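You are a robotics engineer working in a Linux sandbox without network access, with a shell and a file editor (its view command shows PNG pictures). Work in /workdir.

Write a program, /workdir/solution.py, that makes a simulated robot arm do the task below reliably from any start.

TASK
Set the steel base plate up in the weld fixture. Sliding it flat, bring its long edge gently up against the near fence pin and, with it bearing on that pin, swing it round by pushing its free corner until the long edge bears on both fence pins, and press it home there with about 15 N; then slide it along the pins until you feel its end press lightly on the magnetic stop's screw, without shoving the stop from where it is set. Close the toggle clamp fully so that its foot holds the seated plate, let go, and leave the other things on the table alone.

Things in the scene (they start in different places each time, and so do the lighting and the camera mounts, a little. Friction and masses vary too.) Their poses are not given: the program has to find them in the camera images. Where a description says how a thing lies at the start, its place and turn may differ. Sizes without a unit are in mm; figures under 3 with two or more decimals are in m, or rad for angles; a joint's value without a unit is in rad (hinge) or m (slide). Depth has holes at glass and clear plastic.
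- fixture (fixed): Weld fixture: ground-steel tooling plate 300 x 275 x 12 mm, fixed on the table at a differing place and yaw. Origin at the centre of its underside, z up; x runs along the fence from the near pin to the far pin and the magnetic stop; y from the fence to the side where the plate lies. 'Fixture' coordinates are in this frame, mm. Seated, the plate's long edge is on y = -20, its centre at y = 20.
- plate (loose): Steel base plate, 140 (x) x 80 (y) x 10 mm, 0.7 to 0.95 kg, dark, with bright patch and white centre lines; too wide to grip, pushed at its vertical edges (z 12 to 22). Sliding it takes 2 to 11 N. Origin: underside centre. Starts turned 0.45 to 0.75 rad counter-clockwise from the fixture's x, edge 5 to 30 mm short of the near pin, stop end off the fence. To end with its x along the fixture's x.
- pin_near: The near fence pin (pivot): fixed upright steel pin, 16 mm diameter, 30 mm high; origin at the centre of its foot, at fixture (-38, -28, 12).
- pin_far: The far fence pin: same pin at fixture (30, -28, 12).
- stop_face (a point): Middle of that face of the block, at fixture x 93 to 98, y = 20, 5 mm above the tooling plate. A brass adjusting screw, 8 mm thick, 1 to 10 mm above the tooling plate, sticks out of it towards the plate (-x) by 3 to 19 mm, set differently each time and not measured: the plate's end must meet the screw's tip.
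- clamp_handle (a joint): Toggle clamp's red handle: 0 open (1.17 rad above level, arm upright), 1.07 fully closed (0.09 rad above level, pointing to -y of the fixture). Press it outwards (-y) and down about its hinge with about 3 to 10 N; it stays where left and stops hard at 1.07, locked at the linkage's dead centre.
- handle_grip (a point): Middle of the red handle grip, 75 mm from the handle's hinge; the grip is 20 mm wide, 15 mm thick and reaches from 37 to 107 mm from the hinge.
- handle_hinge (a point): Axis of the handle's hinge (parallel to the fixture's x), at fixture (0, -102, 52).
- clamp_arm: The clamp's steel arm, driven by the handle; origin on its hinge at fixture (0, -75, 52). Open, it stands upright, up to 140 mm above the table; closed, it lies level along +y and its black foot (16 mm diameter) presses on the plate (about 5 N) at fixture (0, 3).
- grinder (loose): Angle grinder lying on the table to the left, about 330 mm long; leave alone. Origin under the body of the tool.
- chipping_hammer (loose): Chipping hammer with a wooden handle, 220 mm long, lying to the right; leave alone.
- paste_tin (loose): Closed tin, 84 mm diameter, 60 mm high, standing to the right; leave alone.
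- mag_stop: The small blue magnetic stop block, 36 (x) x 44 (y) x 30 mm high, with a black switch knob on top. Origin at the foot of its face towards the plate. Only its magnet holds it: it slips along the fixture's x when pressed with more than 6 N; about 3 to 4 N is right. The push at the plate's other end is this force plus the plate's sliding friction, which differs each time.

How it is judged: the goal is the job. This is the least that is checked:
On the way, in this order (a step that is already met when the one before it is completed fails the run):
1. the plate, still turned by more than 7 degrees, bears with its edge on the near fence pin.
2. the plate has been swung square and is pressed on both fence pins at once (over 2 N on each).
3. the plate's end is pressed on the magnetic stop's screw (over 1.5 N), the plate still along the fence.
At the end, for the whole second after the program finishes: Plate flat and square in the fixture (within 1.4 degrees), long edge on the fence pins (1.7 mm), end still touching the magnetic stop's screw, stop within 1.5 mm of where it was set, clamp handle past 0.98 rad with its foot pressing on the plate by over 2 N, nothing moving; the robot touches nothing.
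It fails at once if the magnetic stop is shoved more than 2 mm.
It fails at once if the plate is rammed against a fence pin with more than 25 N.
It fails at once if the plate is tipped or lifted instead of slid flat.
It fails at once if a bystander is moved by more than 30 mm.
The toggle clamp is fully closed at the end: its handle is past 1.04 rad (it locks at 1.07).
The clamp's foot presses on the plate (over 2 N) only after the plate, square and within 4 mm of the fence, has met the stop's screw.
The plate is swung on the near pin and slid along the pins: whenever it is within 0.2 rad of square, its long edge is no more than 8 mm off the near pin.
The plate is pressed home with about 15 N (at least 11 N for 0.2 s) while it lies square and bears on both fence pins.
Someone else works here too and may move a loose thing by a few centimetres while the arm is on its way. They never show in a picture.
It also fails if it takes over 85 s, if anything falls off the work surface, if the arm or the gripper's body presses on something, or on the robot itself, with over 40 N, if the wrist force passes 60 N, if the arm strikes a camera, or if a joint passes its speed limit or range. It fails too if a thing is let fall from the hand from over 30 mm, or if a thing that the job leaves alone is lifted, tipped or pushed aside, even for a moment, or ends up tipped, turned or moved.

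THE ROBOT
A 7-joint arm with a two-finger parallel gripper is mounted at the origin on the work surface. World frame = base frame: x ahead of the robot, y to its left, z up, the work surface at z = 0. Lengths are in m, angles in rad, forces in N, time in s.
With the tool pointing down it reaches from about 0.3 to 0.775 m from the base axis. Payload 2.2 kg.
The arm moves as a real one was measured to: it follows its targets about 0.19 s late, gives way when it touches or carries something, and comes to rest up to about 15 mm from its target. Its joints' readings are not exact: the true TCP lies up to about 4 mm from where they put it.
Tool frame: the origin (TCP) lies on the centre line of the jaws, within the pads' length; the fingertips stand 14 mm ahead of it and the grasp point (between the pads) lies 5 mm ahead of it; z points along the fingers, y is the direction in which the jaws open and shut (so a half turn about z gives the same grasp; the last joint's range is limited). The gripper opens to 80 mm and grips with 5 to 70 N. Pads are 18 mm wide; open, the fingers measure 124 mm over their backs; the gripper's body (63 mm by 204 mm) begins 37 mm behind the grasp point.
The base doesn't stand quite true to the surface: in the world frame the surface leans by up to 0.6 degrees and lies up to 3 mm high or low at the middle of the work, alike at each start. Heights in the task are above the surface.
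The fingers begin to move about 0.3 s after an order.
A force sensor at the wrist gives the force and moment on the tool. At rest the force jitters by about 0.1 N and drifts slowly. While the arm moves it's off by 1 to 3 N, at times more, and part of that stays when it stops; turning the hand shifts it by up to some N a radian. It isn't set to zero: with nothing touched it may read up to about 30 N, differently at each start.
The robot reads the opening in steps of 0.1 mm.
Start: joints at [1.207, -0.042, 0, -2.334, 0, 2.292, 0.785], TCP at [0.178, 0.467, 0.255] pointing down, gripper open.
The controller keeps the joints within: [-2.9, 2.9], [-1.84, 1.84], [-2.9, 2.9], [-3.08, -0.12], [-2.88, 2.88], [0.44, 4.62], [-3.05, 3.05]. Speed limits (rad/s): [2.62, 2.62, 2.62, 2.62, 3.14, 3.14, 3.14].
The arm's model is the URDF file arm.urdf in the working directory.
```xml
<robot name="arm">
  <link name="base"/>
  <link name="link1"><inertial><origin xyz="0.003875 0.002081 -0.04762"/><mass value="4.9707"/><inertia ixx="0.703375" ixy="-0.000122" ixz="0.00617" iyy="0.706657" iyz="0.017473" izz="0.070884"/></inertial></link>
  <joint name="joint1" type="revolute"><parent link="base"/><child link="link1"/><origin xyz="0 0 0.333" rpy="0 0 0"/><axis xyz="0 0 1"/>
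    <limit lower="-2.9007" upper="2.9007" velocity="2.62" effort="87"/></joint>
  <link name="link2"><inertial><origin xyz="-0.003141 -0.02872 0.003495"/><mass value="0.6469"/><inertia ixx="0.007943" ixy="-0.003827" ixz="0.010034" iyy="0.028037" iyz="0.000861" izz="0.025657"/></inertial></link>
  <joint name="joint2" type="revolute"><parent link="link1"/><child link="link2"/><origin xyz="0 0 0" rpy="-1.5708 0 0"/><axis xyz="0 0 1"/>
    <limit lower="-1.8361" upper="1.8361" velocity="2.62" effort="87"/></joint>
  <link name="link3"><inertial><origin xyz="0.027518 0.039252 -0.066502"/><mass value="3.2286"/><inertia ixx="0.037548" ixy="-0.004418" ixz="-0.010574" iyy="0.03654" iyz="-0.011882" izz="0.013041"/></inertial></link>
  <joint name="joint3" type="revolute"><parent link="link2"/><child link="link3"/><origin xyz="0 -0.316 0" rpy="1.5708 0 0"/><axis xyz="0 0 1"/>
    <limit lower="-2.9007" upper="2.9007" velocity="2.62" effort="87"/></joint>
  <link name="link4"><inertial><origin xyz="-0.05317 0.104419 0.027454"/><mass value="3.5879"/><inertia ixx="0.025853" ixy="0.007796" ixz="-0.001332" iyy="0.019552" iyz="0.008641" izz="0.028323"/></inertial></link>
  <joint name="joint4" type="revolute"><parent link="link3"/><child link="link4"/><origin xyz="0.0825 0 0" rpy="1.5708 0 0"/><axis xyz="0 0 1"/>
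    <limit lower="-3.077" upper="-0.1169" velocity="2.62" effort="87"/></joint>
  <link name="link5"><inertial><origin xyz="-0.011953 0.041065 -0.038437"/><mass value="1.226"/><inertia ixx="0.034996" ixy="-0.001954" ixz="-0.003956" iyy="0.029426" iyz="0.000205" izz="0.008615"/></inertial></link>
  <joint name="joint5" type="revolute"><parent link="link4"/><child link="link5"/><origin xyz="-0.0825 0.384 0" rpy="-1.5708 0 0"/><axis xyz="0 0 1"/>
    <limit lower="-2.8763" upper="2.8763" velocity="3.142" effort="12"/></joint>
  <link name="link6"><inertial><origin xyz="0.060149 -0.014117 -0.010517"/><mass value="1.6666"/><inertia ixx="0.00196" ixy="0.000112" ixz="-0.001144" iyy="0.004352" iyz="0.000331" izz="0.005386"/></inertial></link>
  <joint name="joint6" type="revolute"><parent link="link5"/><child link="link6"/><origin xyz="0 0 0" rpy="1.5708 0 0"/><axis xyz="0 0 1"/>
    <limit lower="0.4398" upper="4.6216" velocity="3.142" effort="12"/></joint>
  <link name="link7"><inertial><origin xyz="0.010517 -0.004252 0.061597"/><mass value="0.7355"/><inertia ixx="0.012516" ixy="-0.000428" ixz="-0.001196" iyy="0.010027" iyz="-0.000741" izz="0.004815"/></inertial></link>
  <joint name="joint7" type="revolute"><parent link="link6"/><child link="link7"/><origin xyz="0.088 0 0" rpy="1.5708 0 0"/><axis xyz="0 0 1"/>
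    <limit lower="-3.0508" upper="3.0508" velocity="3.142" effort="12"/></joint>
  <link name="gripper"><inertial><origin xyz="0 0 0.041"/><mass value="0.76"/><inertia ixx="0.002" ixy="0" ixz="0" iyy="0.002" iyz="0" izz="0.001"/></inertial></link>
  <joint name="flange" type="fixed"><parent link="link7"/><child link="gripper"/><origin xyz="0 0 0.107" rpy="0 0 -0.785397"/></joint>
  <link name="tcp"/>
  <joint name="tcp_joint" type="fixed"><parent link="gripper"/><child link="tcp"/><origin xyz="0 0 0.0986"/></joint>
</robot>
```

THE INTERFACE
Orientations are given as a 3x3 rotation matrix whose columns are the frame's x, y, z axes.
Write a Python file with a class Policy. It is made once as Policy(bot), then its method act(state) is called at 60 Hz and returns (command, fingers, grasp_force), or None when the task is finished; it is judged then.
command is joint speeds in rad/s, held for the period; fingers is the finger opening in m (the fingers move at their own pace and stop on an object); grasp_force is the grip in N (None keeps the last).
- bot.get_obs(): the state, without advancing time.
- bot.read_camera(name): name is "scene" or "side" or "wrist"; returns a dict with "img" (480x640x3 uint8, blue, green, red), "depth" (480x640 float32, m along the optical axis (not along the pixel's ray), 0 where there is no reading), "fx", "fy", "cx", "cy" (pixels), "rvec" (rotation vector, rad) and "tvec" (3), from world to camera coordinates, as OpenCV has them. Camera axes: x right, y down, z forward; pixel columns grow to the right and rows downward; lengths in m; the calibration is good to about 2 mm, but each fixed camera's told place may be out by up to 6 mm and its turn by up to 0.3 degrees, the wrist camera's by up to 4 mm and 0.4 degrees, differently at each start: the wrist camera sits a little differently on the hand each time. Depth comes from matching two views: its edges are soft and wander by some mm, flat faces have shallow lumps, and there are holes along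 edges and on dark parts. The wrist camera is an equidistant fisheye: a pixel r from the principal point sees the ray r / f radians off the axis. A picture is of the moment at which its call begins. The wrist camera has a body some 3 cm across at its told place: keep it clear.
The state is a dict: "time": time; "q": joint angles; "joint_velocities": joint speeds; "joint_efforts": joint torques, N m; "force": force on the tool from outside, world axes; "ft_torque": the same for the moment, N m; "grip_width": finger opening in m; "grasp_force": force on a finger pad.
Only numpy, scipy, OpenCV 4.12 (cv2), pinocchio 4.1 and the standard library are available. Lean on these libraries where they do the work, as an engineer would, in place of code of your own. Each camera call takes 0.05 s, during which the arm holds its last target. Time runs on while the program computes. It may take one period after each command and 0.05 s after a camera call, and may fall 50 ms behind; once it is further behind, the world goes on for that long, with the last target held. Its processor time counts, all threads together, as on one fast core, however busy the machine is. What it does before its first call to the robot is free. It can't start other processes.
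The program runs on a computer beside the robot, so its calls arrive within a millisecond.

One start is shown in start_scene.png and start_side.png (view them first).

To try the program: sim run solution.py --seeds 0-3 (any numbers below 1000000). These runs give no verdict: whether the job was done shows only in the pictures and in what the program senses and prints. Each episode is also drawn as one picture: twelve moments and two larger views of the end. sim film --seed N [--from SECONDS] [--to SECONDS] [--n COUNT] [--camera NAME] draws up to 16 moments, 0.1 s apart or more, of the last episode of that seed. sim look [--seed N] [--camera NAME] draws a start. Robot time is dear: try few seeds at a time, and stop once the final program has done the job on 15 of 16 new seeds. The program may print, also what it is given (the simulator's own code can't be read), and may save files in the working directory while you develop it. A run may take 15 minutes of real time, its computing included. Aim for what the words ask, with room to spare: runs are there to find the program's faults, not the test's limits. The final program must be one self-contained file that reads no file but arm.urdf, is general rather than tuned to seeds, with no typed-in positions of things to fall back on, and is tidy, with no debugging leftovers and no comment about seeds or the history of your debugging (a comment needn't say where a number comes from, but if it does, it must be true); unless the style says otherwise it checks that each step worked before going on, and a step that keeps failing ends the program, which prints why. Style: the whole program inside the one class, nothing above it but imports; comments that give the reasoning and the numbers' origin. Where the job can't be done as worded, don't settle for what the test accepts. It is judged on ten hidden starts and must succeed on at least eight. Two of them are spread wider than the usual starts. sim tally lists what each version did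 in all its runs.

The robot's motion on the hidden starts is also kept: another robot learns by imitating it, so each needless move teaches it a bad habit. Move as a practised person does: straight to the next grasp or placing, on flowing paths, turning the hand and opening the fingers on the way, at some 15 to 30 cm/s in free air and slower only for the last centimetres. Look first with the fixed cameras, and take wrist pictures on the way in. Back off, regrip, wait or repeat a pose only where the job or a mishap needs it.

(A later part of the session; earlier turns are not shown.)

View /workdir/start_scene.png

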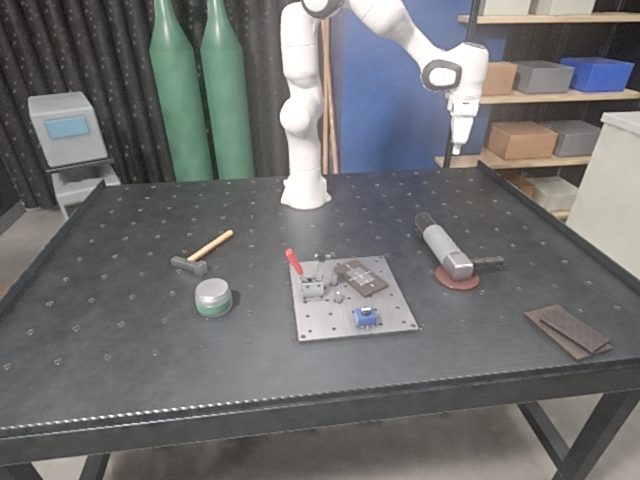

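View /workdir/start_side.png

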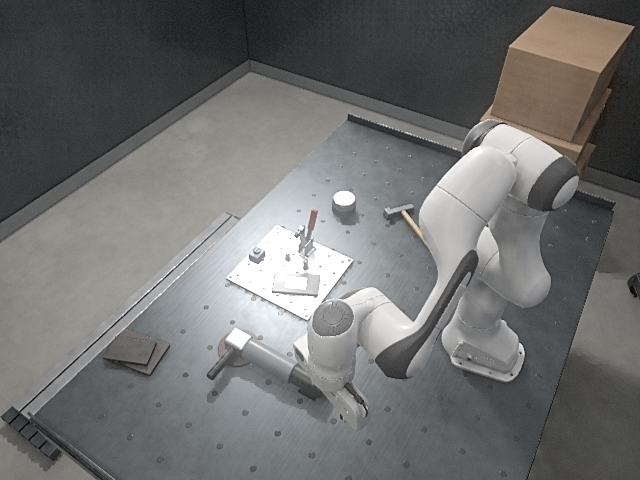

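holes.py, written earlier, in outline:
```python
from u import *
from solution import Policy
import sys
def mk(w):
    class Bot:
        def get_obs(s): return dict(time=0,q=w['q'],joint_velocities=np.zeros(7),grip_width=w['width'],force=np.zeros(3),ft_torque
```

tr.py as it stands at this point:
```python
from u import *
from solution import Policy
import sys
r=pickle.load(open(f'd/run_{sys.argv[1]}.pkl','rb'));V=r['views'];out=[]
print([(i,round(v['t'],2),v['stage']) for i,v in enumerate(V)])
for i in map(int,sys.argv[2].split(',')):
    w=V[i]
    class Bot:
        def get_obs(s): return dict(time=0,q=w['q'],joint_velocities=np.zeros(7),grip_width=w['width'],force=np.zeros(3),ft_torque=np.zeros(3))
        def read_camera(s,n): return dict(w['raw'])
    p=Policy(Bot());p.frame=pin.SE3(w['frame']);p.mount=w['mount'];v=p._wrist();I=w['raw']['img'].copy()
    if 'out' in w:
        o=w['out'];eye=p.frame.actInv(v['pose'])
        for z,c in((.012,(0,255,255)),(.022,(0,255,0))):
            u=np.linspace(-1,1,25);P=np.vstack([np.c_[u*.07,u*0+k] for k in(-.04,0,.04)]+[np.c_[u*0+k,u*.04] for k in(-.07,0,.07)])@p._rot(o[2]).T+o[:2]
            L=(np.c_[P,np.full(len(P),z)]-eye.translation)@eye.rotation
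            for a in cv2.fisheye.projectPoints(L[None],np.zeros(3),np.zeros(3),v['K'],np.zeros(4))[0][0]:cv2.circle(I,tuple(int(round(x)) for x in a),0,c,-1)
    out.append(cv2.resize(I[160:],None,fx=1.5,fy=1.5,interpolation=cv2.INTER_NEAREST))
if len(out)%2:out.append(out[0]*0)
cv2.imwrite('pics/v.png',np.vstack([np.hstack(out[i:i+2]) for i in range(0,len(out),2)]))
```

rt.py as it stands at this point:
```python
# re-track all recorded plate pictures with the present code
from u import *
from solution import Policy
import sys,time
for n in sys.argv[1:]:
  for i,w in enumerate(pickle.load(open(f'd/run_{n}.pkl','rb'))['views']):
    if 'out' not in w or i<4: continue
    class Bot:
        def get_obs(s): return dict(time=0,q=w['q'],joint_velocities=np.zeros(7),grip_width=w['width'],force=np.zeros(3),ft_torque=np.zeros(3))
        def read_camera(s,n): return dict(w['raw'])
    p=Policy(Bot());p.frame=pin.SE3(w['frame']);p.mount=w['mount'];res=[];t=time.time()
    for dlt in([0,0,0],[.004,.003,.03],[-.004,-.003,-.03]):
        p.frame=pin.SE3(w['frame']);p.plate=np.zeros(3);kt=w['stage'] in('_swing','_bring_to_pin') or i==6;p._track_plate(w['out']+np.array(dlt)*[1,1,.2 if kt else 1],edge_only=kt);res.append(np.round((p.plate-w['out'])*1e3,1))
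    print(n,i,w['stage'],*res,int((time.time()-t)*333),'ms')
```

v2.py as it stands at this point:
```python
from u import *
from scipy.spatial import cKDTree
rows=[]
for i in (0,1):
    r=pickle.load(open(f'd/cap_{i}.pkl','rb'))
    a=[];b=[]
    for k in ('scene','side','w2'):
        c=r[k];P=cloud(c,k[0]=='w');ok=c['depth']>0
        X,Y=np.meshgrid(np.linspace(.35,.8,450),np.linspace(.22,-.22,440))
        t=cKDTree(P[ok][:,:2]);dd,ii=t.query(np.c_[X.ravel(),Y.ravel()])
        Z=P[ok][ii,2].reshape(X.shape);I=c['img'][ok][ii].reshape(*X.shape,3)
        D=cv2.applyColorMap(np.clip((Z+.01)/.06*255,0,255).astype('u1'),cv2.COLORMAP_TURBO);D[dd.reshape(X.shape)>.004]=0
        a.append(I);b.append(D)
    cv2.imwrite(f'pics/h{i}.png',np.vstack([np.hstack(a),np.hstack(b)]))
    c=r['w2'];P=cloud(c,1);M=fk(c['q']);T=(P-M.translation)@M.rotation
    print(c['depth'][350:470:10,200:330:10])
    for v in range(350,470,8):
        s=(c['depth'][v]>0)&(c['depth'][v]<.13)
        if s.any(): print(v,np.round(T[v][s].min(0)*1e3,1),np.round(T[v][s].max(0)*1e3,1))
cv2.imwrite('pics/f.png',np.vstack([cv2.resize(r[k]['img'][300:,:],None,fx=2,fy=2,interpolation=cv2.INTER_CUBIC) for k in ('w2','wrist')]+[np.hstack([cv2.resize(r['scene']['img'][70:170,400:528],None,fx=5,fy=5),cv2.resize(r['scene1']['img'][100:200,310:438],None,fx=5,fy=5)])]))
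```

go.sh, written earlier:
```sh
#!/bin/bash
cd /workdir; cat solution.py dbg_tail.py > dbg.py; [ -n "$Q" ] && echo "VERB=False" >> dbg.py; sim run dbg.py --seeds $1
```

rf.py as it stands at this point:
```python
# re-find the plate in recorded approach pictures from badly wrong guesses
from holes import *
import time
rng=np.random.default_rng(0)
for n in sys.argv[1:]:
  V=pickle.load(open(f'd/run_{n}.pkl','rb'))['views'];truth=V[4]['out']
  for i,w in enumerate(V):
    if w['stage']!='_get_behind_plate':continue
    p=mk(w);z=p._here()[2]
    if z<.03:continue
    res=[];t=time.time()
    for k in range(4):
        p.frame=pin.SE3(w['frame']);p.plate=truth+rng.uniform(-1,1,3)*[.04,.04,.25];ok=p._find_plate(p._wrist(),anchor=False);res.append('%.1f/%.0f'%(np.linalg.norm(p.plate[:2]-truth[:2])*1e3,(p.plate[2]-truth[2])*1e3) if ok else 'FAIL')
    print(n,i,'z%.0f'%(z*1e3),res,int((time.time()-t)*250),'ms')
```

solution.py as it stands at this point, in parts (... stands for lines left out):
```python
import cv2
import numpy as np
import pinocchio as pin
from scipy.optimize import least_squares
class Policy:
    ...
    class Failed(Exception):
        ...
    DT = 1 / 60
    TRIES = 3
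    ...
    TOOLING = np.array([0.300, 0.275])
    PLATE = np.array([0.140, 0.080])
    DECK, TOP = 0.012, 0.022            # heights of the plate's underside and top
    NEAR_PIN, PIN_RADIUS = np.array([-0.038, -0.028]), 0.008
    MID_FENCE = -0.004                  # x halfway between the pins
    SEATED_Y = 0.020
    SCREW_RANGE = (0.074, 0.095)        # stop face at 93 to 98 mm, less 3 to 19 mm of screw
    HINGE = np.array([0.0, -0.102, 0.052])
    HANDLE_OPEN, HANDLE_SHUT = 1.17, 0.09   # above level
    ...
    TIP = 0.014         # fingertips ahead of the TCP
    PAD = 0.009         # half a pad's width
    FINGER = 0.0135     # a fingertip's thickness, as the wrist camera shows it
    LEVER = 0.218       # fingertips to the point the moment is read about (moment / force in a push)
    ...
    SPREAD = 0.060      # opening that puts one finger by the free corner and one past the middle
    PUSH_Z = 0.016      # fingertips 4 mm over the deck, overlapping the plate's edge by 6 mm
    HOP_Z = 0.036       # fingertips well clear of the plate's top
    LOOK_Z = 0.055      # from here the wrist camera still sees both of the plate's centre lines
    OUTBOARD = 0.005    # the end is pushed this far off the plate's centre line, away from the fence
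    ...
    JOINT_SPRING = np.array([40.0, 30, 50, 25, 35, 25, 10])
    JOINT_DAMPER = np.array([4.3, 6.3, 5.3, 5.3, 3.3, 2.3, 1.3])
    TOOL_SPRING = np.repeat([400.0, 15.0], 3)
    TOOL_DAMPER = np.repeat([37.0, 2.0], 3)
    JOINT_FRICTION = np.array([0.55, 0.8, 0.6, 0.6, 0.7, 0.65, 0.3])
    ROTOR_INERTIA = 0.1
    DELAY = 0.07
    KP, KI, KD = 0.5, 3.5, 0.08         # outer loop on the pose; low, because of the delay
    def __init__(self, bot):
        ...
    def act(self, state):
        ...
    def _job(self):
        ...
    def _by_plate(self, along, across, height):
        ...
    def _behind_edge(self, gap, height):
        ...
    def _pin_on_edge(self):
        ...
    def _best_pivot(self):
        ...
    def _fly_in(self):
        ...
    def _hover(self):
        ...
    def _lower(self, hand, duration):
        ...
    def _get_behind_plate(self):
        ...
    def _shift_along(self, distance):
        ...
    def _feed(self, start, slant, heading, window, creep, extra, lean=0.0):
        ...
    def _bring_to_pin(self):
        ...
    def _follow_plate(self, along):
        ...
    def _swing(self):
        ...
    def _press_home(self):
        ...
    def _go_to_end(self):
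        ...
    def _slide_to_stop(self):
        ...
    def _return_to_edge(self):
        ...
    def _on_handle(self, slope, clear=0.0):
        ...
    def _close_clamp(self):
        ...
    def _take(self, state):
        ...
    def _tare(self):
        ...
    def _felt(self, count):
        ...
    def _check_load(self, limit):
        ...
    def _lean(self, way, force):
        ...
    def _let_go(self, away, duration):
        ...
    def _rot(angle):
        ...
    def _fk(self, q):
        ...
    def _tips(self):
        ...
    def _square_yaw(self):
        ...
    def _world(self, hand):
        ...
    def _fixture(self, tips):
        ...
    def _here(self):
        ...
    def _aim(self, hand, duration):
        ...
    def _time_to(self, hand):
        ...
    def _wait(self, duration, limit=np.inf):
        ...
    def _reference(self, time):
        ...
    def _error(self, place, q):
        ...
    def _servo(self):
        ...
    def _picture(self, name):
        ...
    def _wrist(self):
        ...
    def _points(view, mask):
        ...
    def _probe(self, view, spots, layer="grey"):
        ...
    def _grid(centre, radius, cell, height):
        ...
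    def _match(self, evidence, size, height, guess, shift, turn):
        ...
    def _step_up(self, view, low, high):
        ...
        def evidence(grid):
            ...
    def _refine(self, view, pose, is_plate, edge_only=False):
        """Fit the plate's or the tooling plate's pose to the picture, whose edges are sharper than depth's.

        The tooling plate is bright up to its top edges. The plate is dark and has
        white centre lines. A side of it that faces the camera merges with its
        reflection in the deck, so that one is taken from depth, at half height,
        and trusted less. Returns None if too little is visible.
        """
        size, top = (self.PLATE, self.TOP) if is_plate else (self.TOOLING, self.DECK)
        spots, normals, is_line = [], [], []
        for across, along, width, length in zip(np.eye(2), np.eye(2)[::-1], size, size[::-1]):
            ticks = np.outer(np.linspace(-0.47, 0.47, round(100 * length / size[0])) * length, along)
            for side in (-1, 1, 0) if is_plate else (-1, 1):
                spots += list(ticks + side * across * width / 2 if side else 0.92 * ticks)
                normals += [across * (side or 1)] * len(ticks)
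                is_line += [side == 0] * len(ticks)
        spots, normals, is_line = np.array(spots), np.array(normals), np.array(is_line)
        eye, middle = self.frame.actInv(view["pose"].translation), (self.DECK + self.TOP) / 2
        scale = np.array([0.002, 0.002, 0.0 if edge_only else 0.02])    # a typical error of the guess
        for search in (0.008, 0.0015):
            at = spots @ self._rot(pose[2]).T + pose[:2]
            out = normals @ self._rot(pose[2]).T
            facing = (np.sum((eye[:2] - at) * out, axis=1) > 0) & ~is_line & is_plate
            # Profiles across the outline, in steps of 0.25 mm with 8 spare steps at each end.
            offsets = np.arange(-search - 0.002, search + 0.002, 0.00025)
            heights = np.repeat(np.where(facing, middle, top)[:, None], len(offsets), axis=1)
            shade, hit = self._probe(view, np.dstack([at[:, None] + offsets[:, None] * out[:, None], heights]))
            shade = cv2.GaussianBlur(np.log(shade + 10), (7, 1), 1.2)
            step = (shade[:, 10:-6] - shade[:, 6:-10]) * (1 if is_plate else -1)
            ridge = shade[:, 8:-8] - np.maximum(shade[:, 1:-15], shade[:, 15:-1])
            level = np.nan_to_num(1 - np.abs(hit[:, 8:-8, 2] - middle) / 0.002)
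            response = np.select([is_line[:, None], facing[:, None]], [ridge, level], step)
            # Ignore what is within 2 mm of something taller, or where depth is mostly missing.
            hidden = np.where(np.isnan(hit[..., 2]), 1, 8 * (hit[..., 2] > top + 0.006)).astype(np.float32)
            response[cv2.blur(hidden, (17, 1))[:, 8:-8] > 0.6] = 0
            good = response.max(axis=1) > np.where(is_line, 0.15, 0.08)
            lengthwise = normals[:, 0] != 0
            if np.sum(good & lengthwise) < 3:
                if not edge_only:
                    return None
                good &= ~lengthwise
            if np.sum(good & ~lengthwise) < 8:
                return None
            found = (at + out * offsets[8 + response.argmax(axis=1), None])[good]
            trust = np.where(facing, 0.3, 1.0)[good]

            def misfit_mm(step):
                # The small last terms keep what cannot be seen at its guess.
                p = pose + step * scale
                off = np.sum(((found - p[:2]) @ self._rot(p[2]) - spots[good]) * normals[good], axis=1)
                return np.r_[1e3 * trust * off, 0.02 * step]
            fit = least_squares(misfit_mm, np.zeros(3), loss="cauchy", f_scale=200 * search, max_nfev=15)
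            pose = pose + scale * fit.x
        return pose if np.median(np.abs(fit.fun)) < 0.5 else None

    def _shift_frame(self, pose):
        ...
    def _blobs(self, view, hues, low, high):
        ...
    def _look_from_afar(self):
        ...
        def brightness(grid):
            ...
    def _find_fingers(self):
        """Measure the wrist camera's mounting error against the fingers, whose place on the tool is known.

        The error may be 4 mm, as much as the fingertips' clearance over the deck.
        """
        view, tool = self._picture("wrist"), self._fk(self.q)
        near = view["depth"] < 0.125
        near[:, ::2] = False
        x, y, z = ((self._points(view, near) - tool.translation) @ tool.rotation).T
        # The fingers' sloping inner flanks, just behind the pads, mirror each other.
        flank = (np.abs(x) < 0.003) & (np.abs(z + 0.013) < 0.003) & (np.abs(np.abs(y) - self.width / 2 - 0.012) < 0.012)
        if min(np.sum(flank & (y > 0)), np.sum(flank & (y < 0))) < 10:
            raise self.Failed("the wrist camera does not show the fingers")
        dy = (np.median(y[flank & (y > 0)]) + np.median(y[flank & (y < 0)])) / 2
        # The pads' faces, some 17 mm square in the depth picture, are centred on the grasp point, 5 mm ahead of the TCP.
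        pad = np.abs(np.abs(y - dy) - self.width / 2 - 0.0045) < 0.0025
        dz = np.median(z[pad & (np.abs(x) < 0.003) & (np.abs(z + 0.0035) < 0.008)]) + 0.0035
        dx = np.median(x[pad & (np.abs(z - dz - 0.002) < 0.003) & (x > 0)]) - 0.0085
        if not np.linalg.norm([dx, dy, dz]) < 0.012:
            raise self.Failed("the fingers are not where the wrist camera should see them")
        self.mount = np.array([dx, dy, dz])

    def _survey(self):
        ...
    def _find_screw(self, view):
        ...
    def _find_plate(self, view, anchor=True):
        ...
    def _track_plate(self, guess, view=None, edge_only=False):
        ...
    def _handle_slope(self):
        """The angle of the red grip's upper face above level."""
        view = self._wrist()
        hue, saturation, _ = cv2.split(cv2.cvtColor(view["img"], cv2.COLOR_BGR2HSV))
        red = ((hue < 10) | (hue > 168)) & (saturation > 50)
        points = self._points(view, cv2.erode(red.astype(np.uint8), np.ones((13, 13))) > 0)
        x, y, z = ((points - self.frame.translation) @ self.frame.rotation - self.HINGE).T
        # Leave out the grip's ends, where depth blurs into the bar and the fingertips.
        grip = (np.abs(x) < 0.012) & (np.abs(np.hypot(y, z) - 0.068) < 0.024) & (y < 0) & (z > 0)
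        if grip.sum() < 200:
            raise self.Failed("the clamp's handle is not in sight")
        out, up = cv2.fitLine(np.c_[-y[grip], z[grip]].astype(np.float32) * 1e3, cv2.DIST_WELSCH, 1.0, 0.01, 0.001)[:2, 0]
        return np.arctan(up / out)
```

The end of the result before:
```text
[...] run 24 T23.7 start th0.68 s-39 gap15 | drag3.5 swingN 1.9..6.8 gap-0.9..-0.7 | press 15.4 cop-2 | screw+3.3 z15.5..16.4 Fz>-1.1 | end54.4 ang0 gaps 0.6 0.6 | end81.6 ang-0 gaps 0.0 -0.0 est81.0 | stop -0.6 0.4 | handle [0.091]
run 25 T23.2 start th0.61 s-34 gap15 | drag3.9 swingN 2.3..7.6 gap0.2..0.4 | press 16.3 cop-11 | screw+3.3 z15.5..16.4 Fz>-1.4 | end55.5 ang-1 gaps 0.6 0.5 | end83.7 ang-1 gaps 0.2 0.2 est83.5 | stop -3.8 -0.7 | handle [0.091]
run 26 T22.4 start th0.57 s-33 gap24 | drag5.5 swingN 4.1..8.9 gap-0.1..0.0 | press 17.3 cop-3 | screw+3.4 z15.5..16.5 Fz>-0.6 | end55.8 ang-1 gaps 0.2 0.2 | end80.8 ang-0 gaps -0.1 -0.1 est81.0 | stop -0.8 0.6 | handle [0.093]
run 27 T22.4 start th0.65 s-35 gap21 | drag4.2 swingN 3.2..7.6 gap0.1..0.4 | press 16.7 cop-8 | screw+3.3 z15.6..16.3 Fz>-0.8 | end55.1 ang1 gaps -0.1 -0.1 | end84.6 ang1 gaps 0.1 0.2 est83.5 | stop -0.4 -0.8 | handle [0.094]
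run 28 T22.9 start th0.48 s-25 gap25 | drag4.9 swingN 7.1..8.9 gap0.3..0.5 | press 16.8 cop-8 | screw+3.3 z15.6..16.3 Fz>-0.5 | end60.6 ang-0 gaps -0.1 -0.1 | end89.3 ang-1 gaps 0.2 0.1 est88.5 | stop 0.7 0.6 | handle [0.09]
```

```bash
cd /workdir; python3 - <<'E'
s=open('solution.py').read()
def rep(a,b):
    global s
    assert a in s,a
    s=s.replace(a,b)
rep('''        # The pads' faces, some 17 mm square in the depth picture, are centred on the grasp point, 5 mm ahead of the TCP.
''','''        # The pads' faces, some 17 mm square in the depth picture, are centred on the
        # grasp point, 5 mm ahead of the TCP. Their rear and outer sides are in view.
''')
rep('''        out, up = cv2.fitLine(np.c_[-y[grip], z[grip]].astype(np.float32) * 1e3, cv2.DIST_WELSCH, 1.0, 0.01, 0.001)[:2, 0]
''','''        profile_mm = np.c_[-y[grip], z[grip]].astype(np.float32) * 1e3
        out, up = cv2.fitLine(profile_mm, cv2.DIST_WELSCH, 1.0, 0.01, 0.001)[:2, 0]
''')
open('solution.py','w').write(s)
E
Q=1 ./go.sh 2008-2014 | grep -v -e drawn -e printed -e slope; python3 audit.py $(seq 29 35) 2>/dev/null; sim run solution.py --seeds 2015; cp $(ls -t pics/film_*_2015.png | head -1) pics/last.png
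```

View /workdir/pics/last.png

```text
seed 2008: ran (24.42 s)
  peaks (forces smoothed over 0.04 s; joint_speed as a share of its limit): {'wrist_N': 16.69, 'joint_speed': 0.29}
    saved 30 mount [-3.5 -1.  -1.2] frame [ 0.605 -0.039  0.003] [-0.01  -0.018 -0.241]
seed 2009: ran (23.0 s, 0.05 s of it while the program computed)
  peaks (forces smoothed over 0.04 s; joint_speed as a share of its limit): {'wrist_N': 16.52, 'joint_speed': 0.3}
    saved 29 mount [-2.3 -0.5 -0.5] frame [0.512 0.109 0.001] [-0.015 -0.017 -0.031]
seed 2010: ran (23.8 s, 0.07 s of it while the program computed)
  peaks (forces smoothed over 0.04 s; joint_speed as a share of its limit): {'wrist_N': 17.93, 'joint_speed': 0.27}
    saved 31 mount [-2.7 -0.1  0.9] frame [0.565 0.032 0.001] [-0.007 -0.011 -0.122]
seed 2011: ran (24.6 s, 0.1 s of it while the program computed)
  peaks (forces smoothed over 0.04 s; joint_speed as a share of its limit): {'wrist_N': 15.81, 'joint_speed': 0.28}
    saved 32 mount [2.2 0.8 1.2] frame [ 0.548 -0.136  0.003] [-0.018 -0.014 -0.124]
seed 2012: ran (24.2 s)
  peaks (forces smoothed over 0.04 s; joint_speed as a share of its limit): {'wrist_N': 16.51, 'joint_speed': 0.28}
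    saved 35 mount [-1.4  0.3 -2.7] frame [ 0.559 -0.106  0.002] [-0.014 -0.008 -0.102]
seed 2013: ran (24.15 s)
  peaks (forces smoothed over 0.04 s; joint_speed as a share of its limit): {'wrist_N': 16.09, 'joint_speed': 0.37}
    saved 34 mount [ 1.8 -0.7  1.6] frame [ 0.488 -0.129  0.002] [-0.018 -0.01   0.229]
seed 2014: ran (15.22 s)
  peaks (forces smoothed over 0.04 s; joint_speed as a share of its limit): {'wrist_N': 16.5, 'joint_speed': 0.29}
    Stopped: the plate was pressed home but does not lie on the fence
    saved 33 mount [-0.9  0.5  4.2] frame [ 0.57  -0.005  0.002] [-0.011 -0.014  0.021]
7 run
run 29 T21.5 start th0.54 s-28 gap19 | drag3.7 swingN 2.9..6.9 gap0.0..0.5 | press 16.0 cop-9 | screw+3.2 z15.3..16.1 Fz>-0.9 | noholes | end91.6 ang1 gaps 0.1 0.2 est91.7 | stop -0.3 1.1 | handle [0.097]
run 30 T23.0 start th0.73 s-43 gap17 | drag5.2 swingN 3.9..8.5 gap-0.6..-0.1 | press 16.3 cop-6 | screw+3.3 z15.7..16.7 Fz>-0.2 | noholes | end81.4 ang1 gaps 0.1 0.2 est81.5 | stop 0.3 -0.7 | handle [0.093]
run 31 T22.3 start th0.71 s-45 gap11 | drag5.6 swingN 4.2..8.7 gap-1.5..-1.2 | press 17.6 cop-5 | screw+3.4 z15.7..16.6 Fz>-1.0 | end54.8 ang1 gaps -0.5 -0.5 | end87.2 ang1 gaps -0.3 -0.3 est88.5 | stop -0.6 -1.7 | handle [0.094]
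run 32 T23.1 start th0.72 s-43 gap12 | drag2.8 swingN 2.4..5.6 gap-0.4..0.3 | press 15.6 cop-3 | screw+3.3 z15.4..16.4 Fz>-1.1 | end57.3 ang1 gaps -0.3 -0.2 | end83.2 ang1 gaps -0.1 0.0 est83.5 | stop -1.3 -0.5 | handle [0.091]
run 33 T13.8 start th0.68 s-45 gap17 | drag3.1 swingN 2.3..6.2 gap-0.3..0.2 | press 16.1 cop-9 INCOMPLETE IndexError('too many indices for array: array is 1-dimensional, but 2 were indexed')
run 34 T22.7 start th0.74 s-46 gap11 | drag3.3 swingN 1.8..6.4 gap-0.4..0.5 | press 15.9 cop-6 | screw+3.4 z15.3..16.5 Fz>-1.4 | end58.1 ang-4 gaps -0.7 -1.0 | end87.5 ang-2 gaps -0.3 -0.5 est88.0 | stop -1.7 -2.6 | handle [0.091]
run 35 T22.8 start th0.58 s-38 gap19 | drag4.4 swingN 3.4..7.6 gap-1.4..-1.2 | press 16.4 cop-2 | screw+3.3 z15.5..16.3 Fz>-0.6 | end54.1 ang2 gaps 0.7 0.8 | end80.0 ang-1 gaps 0.1 0.1 est80.8 | stop -0.7 0.3 | handle [0.092]
seed 2015: ran (24.92 s)
  peaks (forces smoothed over 0.04 s; joint_speed as a share of its limit): {'wrist_N': 15.22, 'joint_speed': 0.35}
seed 2015 drawn, picture: /workdir/pics/film_73_2015.png
1 run
```

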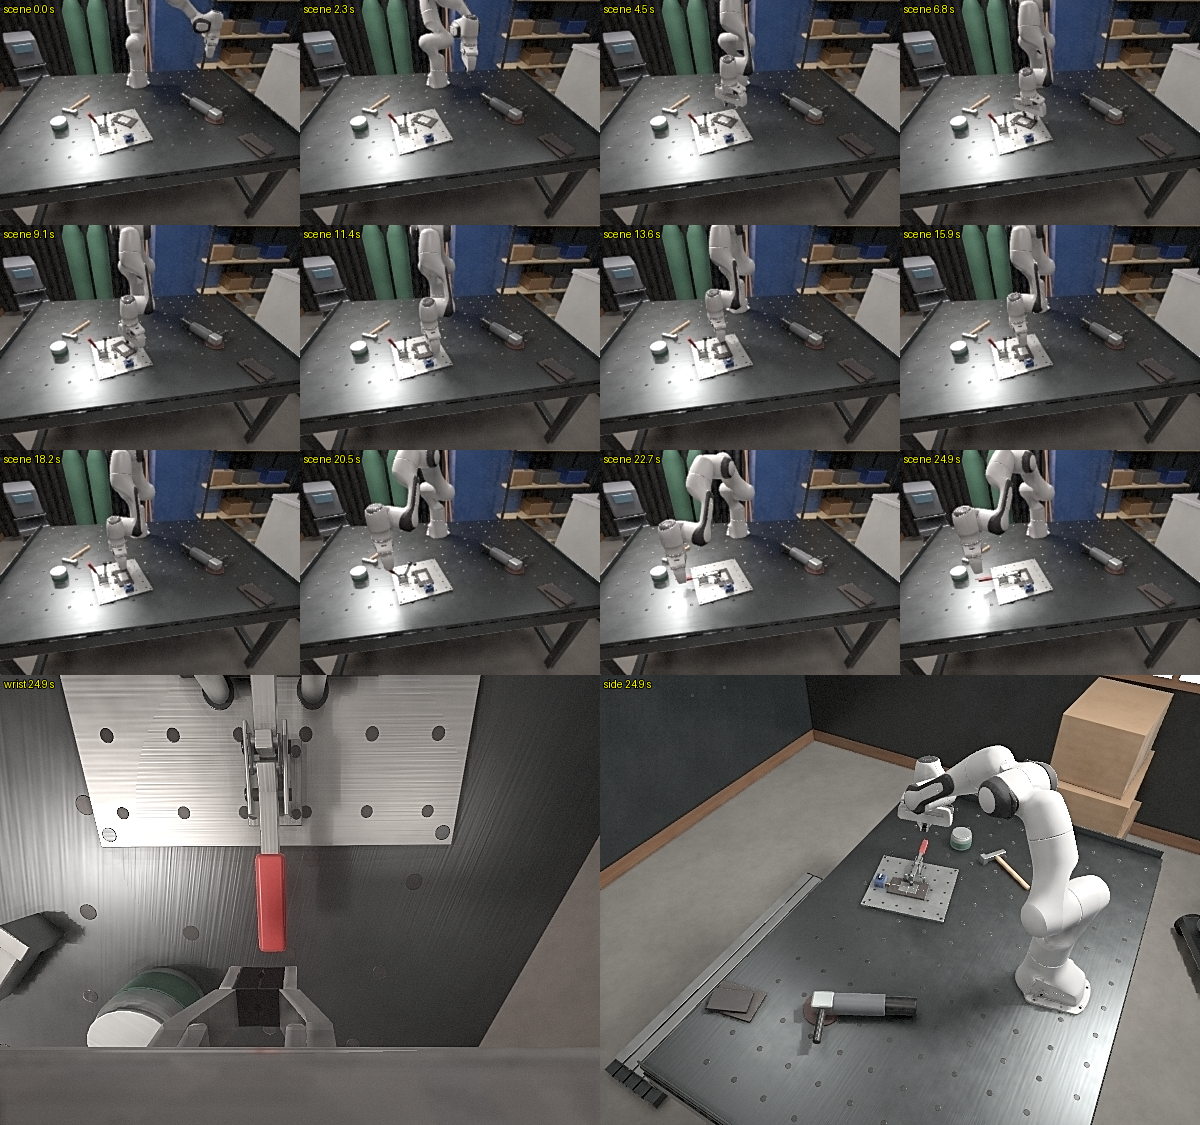

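```bash
cd /workdir; python3 - <<'E'
from holes import *
V=pickle.load(open('d/run_33.pkl','rb'))['views']
for i,w in enumerate(V): print(i,w['stage'],w['plate'],w.get('out'))
E
python3 holes.py 33; python3 tr.py 33 10,11 >/dev/null; python3 rt.py $(seq 21 35) | grep -e go_to -e slide | cut -c1-110
```

View /workdir/pics/o.png

```text
0 init None None
1 init None None
2 init [-0.052  0.056  0.7  ] None
3 _fly_in [-0.052  0.056  0.7  ] [-0.044   0.0509  0.68  ]
4 _get_behind_plate [-0.044   0.0509  0.68  ] [-0.0453  0.0525  0.6804]
5 _get_behind_plate [-0.044   0.0509  0.6804] [-0.0442  0.0513  0.6833]
6 _get_behind_plate [-0.044   0.0509  0.6833] [-0.0446  0.0514  0.6833]
7 _bring_to_pin [-0.0446  0.0514  0.6833] [-0.032   0.039   0.6826]
8 _swing [-0.032   0.039   0.6826] [-0.0271  0.0371  0.5868]
9 _swing [-0.0271  0.0371  0.5868] [-0.0204  0.03    0.3695]
10 _go_to_end [-0.0126  0.02    0.    ] [-0.0139  0.023   0.0544]
11 end [-0.0139  0.023   0.0544] None
12 end [-0.0139  0.023   0.0544] None
13 end [-0.0139  0.023   0.0544] None
  hole -0.125 0.055 [-1.79  0.19] 1211
  hole -0.125 0.11 [-2.02  0.52] 1265
  hole -0.075 0.11 [-1.71  0.66] 1241
  hole -0.025 0.11 [-1.46  0.82] 1237
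33 _go_to_end [-13.9011  22.9766  54.3621] tilt [-0.0014  0.0023  0.012 ] toolR [-3.1393 -0.0009  1.5907]
21 10 _go_to_end [-0.  -0.  -0.8] [ 0.   0.  -0.6] [0. 0. 0.] 25 ms
21 11 _slide_to_stop [-0.   0.  -0.2] [-0.  -0.  -1.8] [ 0.   0.  -0.5] 25 ms
22 10 _go_to_end [ 0.  -0.  -0.5] [ 0.  -0.  -0.1] [ 0.  -0.  -0.3] 22 ms
22 11 _slide_to_stop [-0.  0.  0.] [0.  0.  0.1] [ 0.   0.  -0.2] 25 ms
23 10 _go_to_end [0. 0. 0.] [ 0.1  0.  -0.2] [0.1 0.  0.2] 19 ms
23 11 _slide_to_stop [ 0.  -0.   0.2] [-0.   0.   0.8] [-0.  0.  1.] 21 ms
24 10 _go_to_end [-0.  -0.   0.6] [ 0.  0. -0.] [ 0.  -0.   0.2] 19 ms
24 11 _slide_to_stop [0.  0.  0.3] [-0.   0.  -0.9] [-0.   0.   0.1] 24 ms
25 10 _go_to_end [ 0. -0. -0.] [-0.   0.   0.1] [-0.   0.   0.3] 20 ms
25 11 _slide_to_stop [-0.  -0.  -0.4] [-0.  -0.  -0.5] [-0.  -0.  -0.2] 21 ms
26 10 _go_to_end [-0.  -0.   0.2] [0.  0.  0.3] [0.  0.  0.6] 26 ms
26 11 _slide_to_stop [0.  0.  1.2] [-0.  -0.  -0.3] [0.  0.  1.2] 27 ms
27 10 _go_to_end [0.  0.  0.3] [0.  0.  0.2] [0.  0.  0.4] 21 ms
27 11 _slide_to_stop [0. 0. 0.] [ 0.   0.  -0.4] [-0.   0.  -0.3] 17 ms
28 9 _go_to_end [ 0.   0.  -0.4] [ 0.  0. -0.] [-0.  -0.  -0.2] 26 ms
28 10 _slide_to_stop [ 0.  -0.   0.1] [ 0.  -0.   0.3] [ 0.  -0.   1.1] 20 ms
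29 10 _go_to_end [-0.2 -0.2 -5.1] [-0.2 -0.2 -4.9] [-0.2 -0.2 -5. ] 22 ms
29 11 _slide_to_stop [0.  0.  0.7] [0.  0.  0.5] [0.2 0.1 2.6] 21 ms
30 11 _go_to_end [0.  0.  0.1] [-0.  -0.  -0.1] [-0.  -0.  -0.1] 18 ms
30 12 _slide_to_stop [-0. -0. -0.] [-0.  -0.  -0.8] [-0.  -0.  -0.2] 19 ms
31 11 _go_to_end [ 0.  -0.   0.3] [0.  0.  0.2] [-0.  -0.   0.1] 21 ms
31 12 _slide_to_stop [-0.  -0.  -0.2] [-0.  -0.  -0.3] [-0.  -0.  -0.7] 21 ms
32 11 _go_to_end [ 0.  -0.  -0.1] [-0.  -0.  -0.5] [-0.  -0.  -0.4] 18 ms
32 12 _slide_to_stop [ 0.  -0.   0.2] [ 0.  -0.   0.5] [-0. -0.  1.] 18 ms
33 10 _go_to_end [-0.1 -0.  -0.8] [ 0.  -0.  -0.1] [  0.   -2.2 -45.9] 24 ms
34 11 _go_to_end [0.  0.  1.1] [0.  0.1 1.3] [0. 0. 1.] 18 ms
34 12 _slide_to_stop [0.  0.  0.5] [0.  0.  0.2] [0.1 0.  1.3] 19 ms
35 10 _go_to_end [ 0.   0.  -0.2] [ 0.   0.  -0.3] [0.  0.  0.3] 21 ms
35 11 _slide_to_stop [-0.   0.   0.2] [ 0.  -0.  -0.3] [-0.  -0.  -0.3] 20 ms
```

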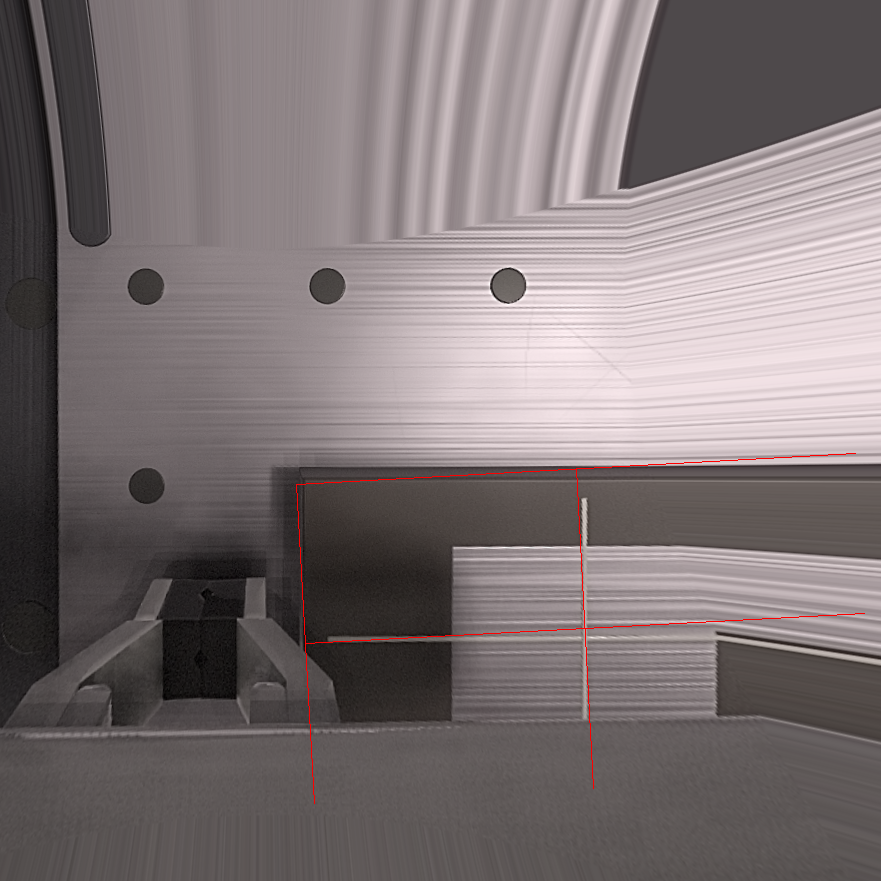

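```bash
cd /workdir; cp solution.py v2.py; python3 - <<'E'
s=open('solution.py').read()
a='''            trust = np.where(facing, 0.3, 1.0)[good]
'''
b='''            # A line counts by its contrast: on the bright patch, brushing marks can pass for it.
            trust = np.select([is_line, facing], [np.minimum(response.max(axis=1) / 0.8, 1) ** 2, 0.4], 1.0)[good]
'''
assert a in s
s=s.replace(a,b).replace("np.median(np.abs(fit.fun)) < 0.5","np.median(np.abs(fit.fun)) < 0.5")
open('solution.py','w').write(s)
E
cat > cmp.py <<'E'
from holes import *
import v2
rng=np.random.default_rng(1);rows=[]
for n in [11,12,13,14,15]+list(range(18,36)):
    V=pickle.load(open(f'd/run_{n}.pkl','rb'))['views'];o=[]
    for i,w in enumerate(V):
        if 'out' not in w or i<4:continue
        p=mk(w);eo=w['stage'] in('_swing','_bring_to_pin') or (w['stage']=='_get_behind_plate' and p._here()[2]<.03);end=w['stage'] in('_go_to_end','_slide_to_stop')
        g=w['out'].copy()
        if end:g[2]=0
        if n==33 and end:g[1]=.0208
        R=[]
        for k in range(4):
            p.frame=pin.SE3(w['frame']);ok=p._track_plate(g+rng.uniform(-1,1,3)*[.004,.004,0 if eo else .025],edge_only=eo);R.append(p.plate if ok else np.full(3,np.nan))
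        R=np.array(R);dv=np.abs(R-w['out']).max(0)*1e3
        if end:o.append('y%.1f a%.1f±%.1f (was %.1f)'%(R[:,1].mean()*1e3,R[:,2].mean()*1e3,np.ptp(R[:,2])*500,w['out'][2]*1e3))
        elif not(dv[:2].max()<1 and dv[2]<6):o.append(f'!!{i} {dv}')
    print(n,*o,sep='  ')
E
python3 cmp.py; python3 rf.py 29 30 33 34
```

```text
11  y21.4 a3.7±0.5 (was 4.2)  y20.8 a4.8±0.5 (was 4.5)
12  y21.0 a3.0±0.0 (was 3.6)  y20.4 a3.7±0.2 (was 3.4)
13  y21.3 a4.7±0.3 (was 3.8)  y20.8 a5.0±0.4 (was 4.6)
14  y20.9 a4.4±0.3 (was 4.7)  y20.5 a6.5±0.2 (was 6.3)
15  y20.0 a4.0±0.9 (was 2.4)  y19.9 a2.6±0.3 (was 2.6)
18  !!9 [nan nan nan]  y21.6 a4.6±0.2 (was 4.4)  y21.5 a6.0±0.1 (was 5.7)
19  y19.0 a5.0±0.1 (was 4.5)  y18.9 a4.5±0.1 (was 4.5)
20  y21.6 a4.2±0.4 (was 4.3)  y21.2 a4.5±0.2 (was 4.0)
21  y21.2 a3.4±0.4 (was 4.2)  y20.8 a3.4±0.6 (was 4.6)
22  y20.4 a5.7±0.5 (was 5.6)  y20.4 a4.0±0.1 (was 3.9)
23  !!6 [2.7449 1.5721 0.    ]  y21.2 a2.9±0.3 (was 3.0)  y21.0 a3.8±0.2 (was 3.5)
24  !!4 [1.0024 1.0544 4.4832]  y20.4 a1.9±0.4 (was 1.1)  y19.8 a2.2±0.4 (was 2.7)
25  !!6 [3.6356 2.578  0.    ]  y21.6 a3.0±0.3 (was 2.5)  y20.8 a1.9±0.3 (was 2.4)
26  y21.6 a5.1±0.4 (was 4.2)  y21.0 a4.6±0.6 (was 4.1)
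27  !!9 [2.6202 0.9293 0.    ]  y20.5 a4.5±0.3 (was 2.2)  y20.3 a4.0±0.5 (was 2.7)
28  y20.9 a2.3±0.2 (was 2.3)  y20.7 a2.8±0.2 (was 1.5)
29  y21.1 a9.0±0.2 (was 13.0)  y20.8 a3.4±0.3 (was 4.4)
30  y20.0 a4.8±0.3 (was 4.3)  y20.4 a4.3±0.7 (was 4.7)
31  y20.1 a2.9±0.4 (was 2.5)  y19.5 a3.6±0.4 (was 3.9)
32  !!6 [2.2133 2.1111 0.    ]  y20.7 a3.0±0.2 (was 3.7)  y20.4 a2.9±0.4 (was 2.8)
33  y20.6 a4.6±0.6 (was 54.4)
34  !!6 [2.0764 1.852  0.    ]  y20.6 a3.7±0.4 (was 0.9)  y20.2 a1.0±0.5 (was 2.5)
35  !!5 [ 0.4106  0.7395 18.5791]  y20.4 a3.6±0.4 (was 2.4)  y19.6 a1.9±0.4 (was 2.5)
29 4 z129 ['0.2/1', '0.2/0', '0.2/1', '0.2/1'] 63 ms
29 5 z76 ['1.9/3', '1.9/3', '1.9/3', '1.9/3'] 63 ms
30 4 z129 ['0.0/-0', '0.0/-0', '0.0/-0', '0.0/-0'] 59 ms
30 5 z76 ['1.4/7', '1.4/7', '1.4/7', '1.4/7'] 58 ms
33 4 z129 ['0.1/1', '0.1/1', '0.1/1', '0.1/0'] 63 ms
33 5 z76 ['1.6/3', '1.6/3', '1.6/3', '1.6/3'] 58 ms
34 4 z130 ['0.1/-1', '0.1/-1', '0.1/-1', '0.1/-1'] 54 ms
34 5 z75 ['1.8/-1', '1.7/-2', '1.7/-1', '1.8/-2'] 53 ms
```

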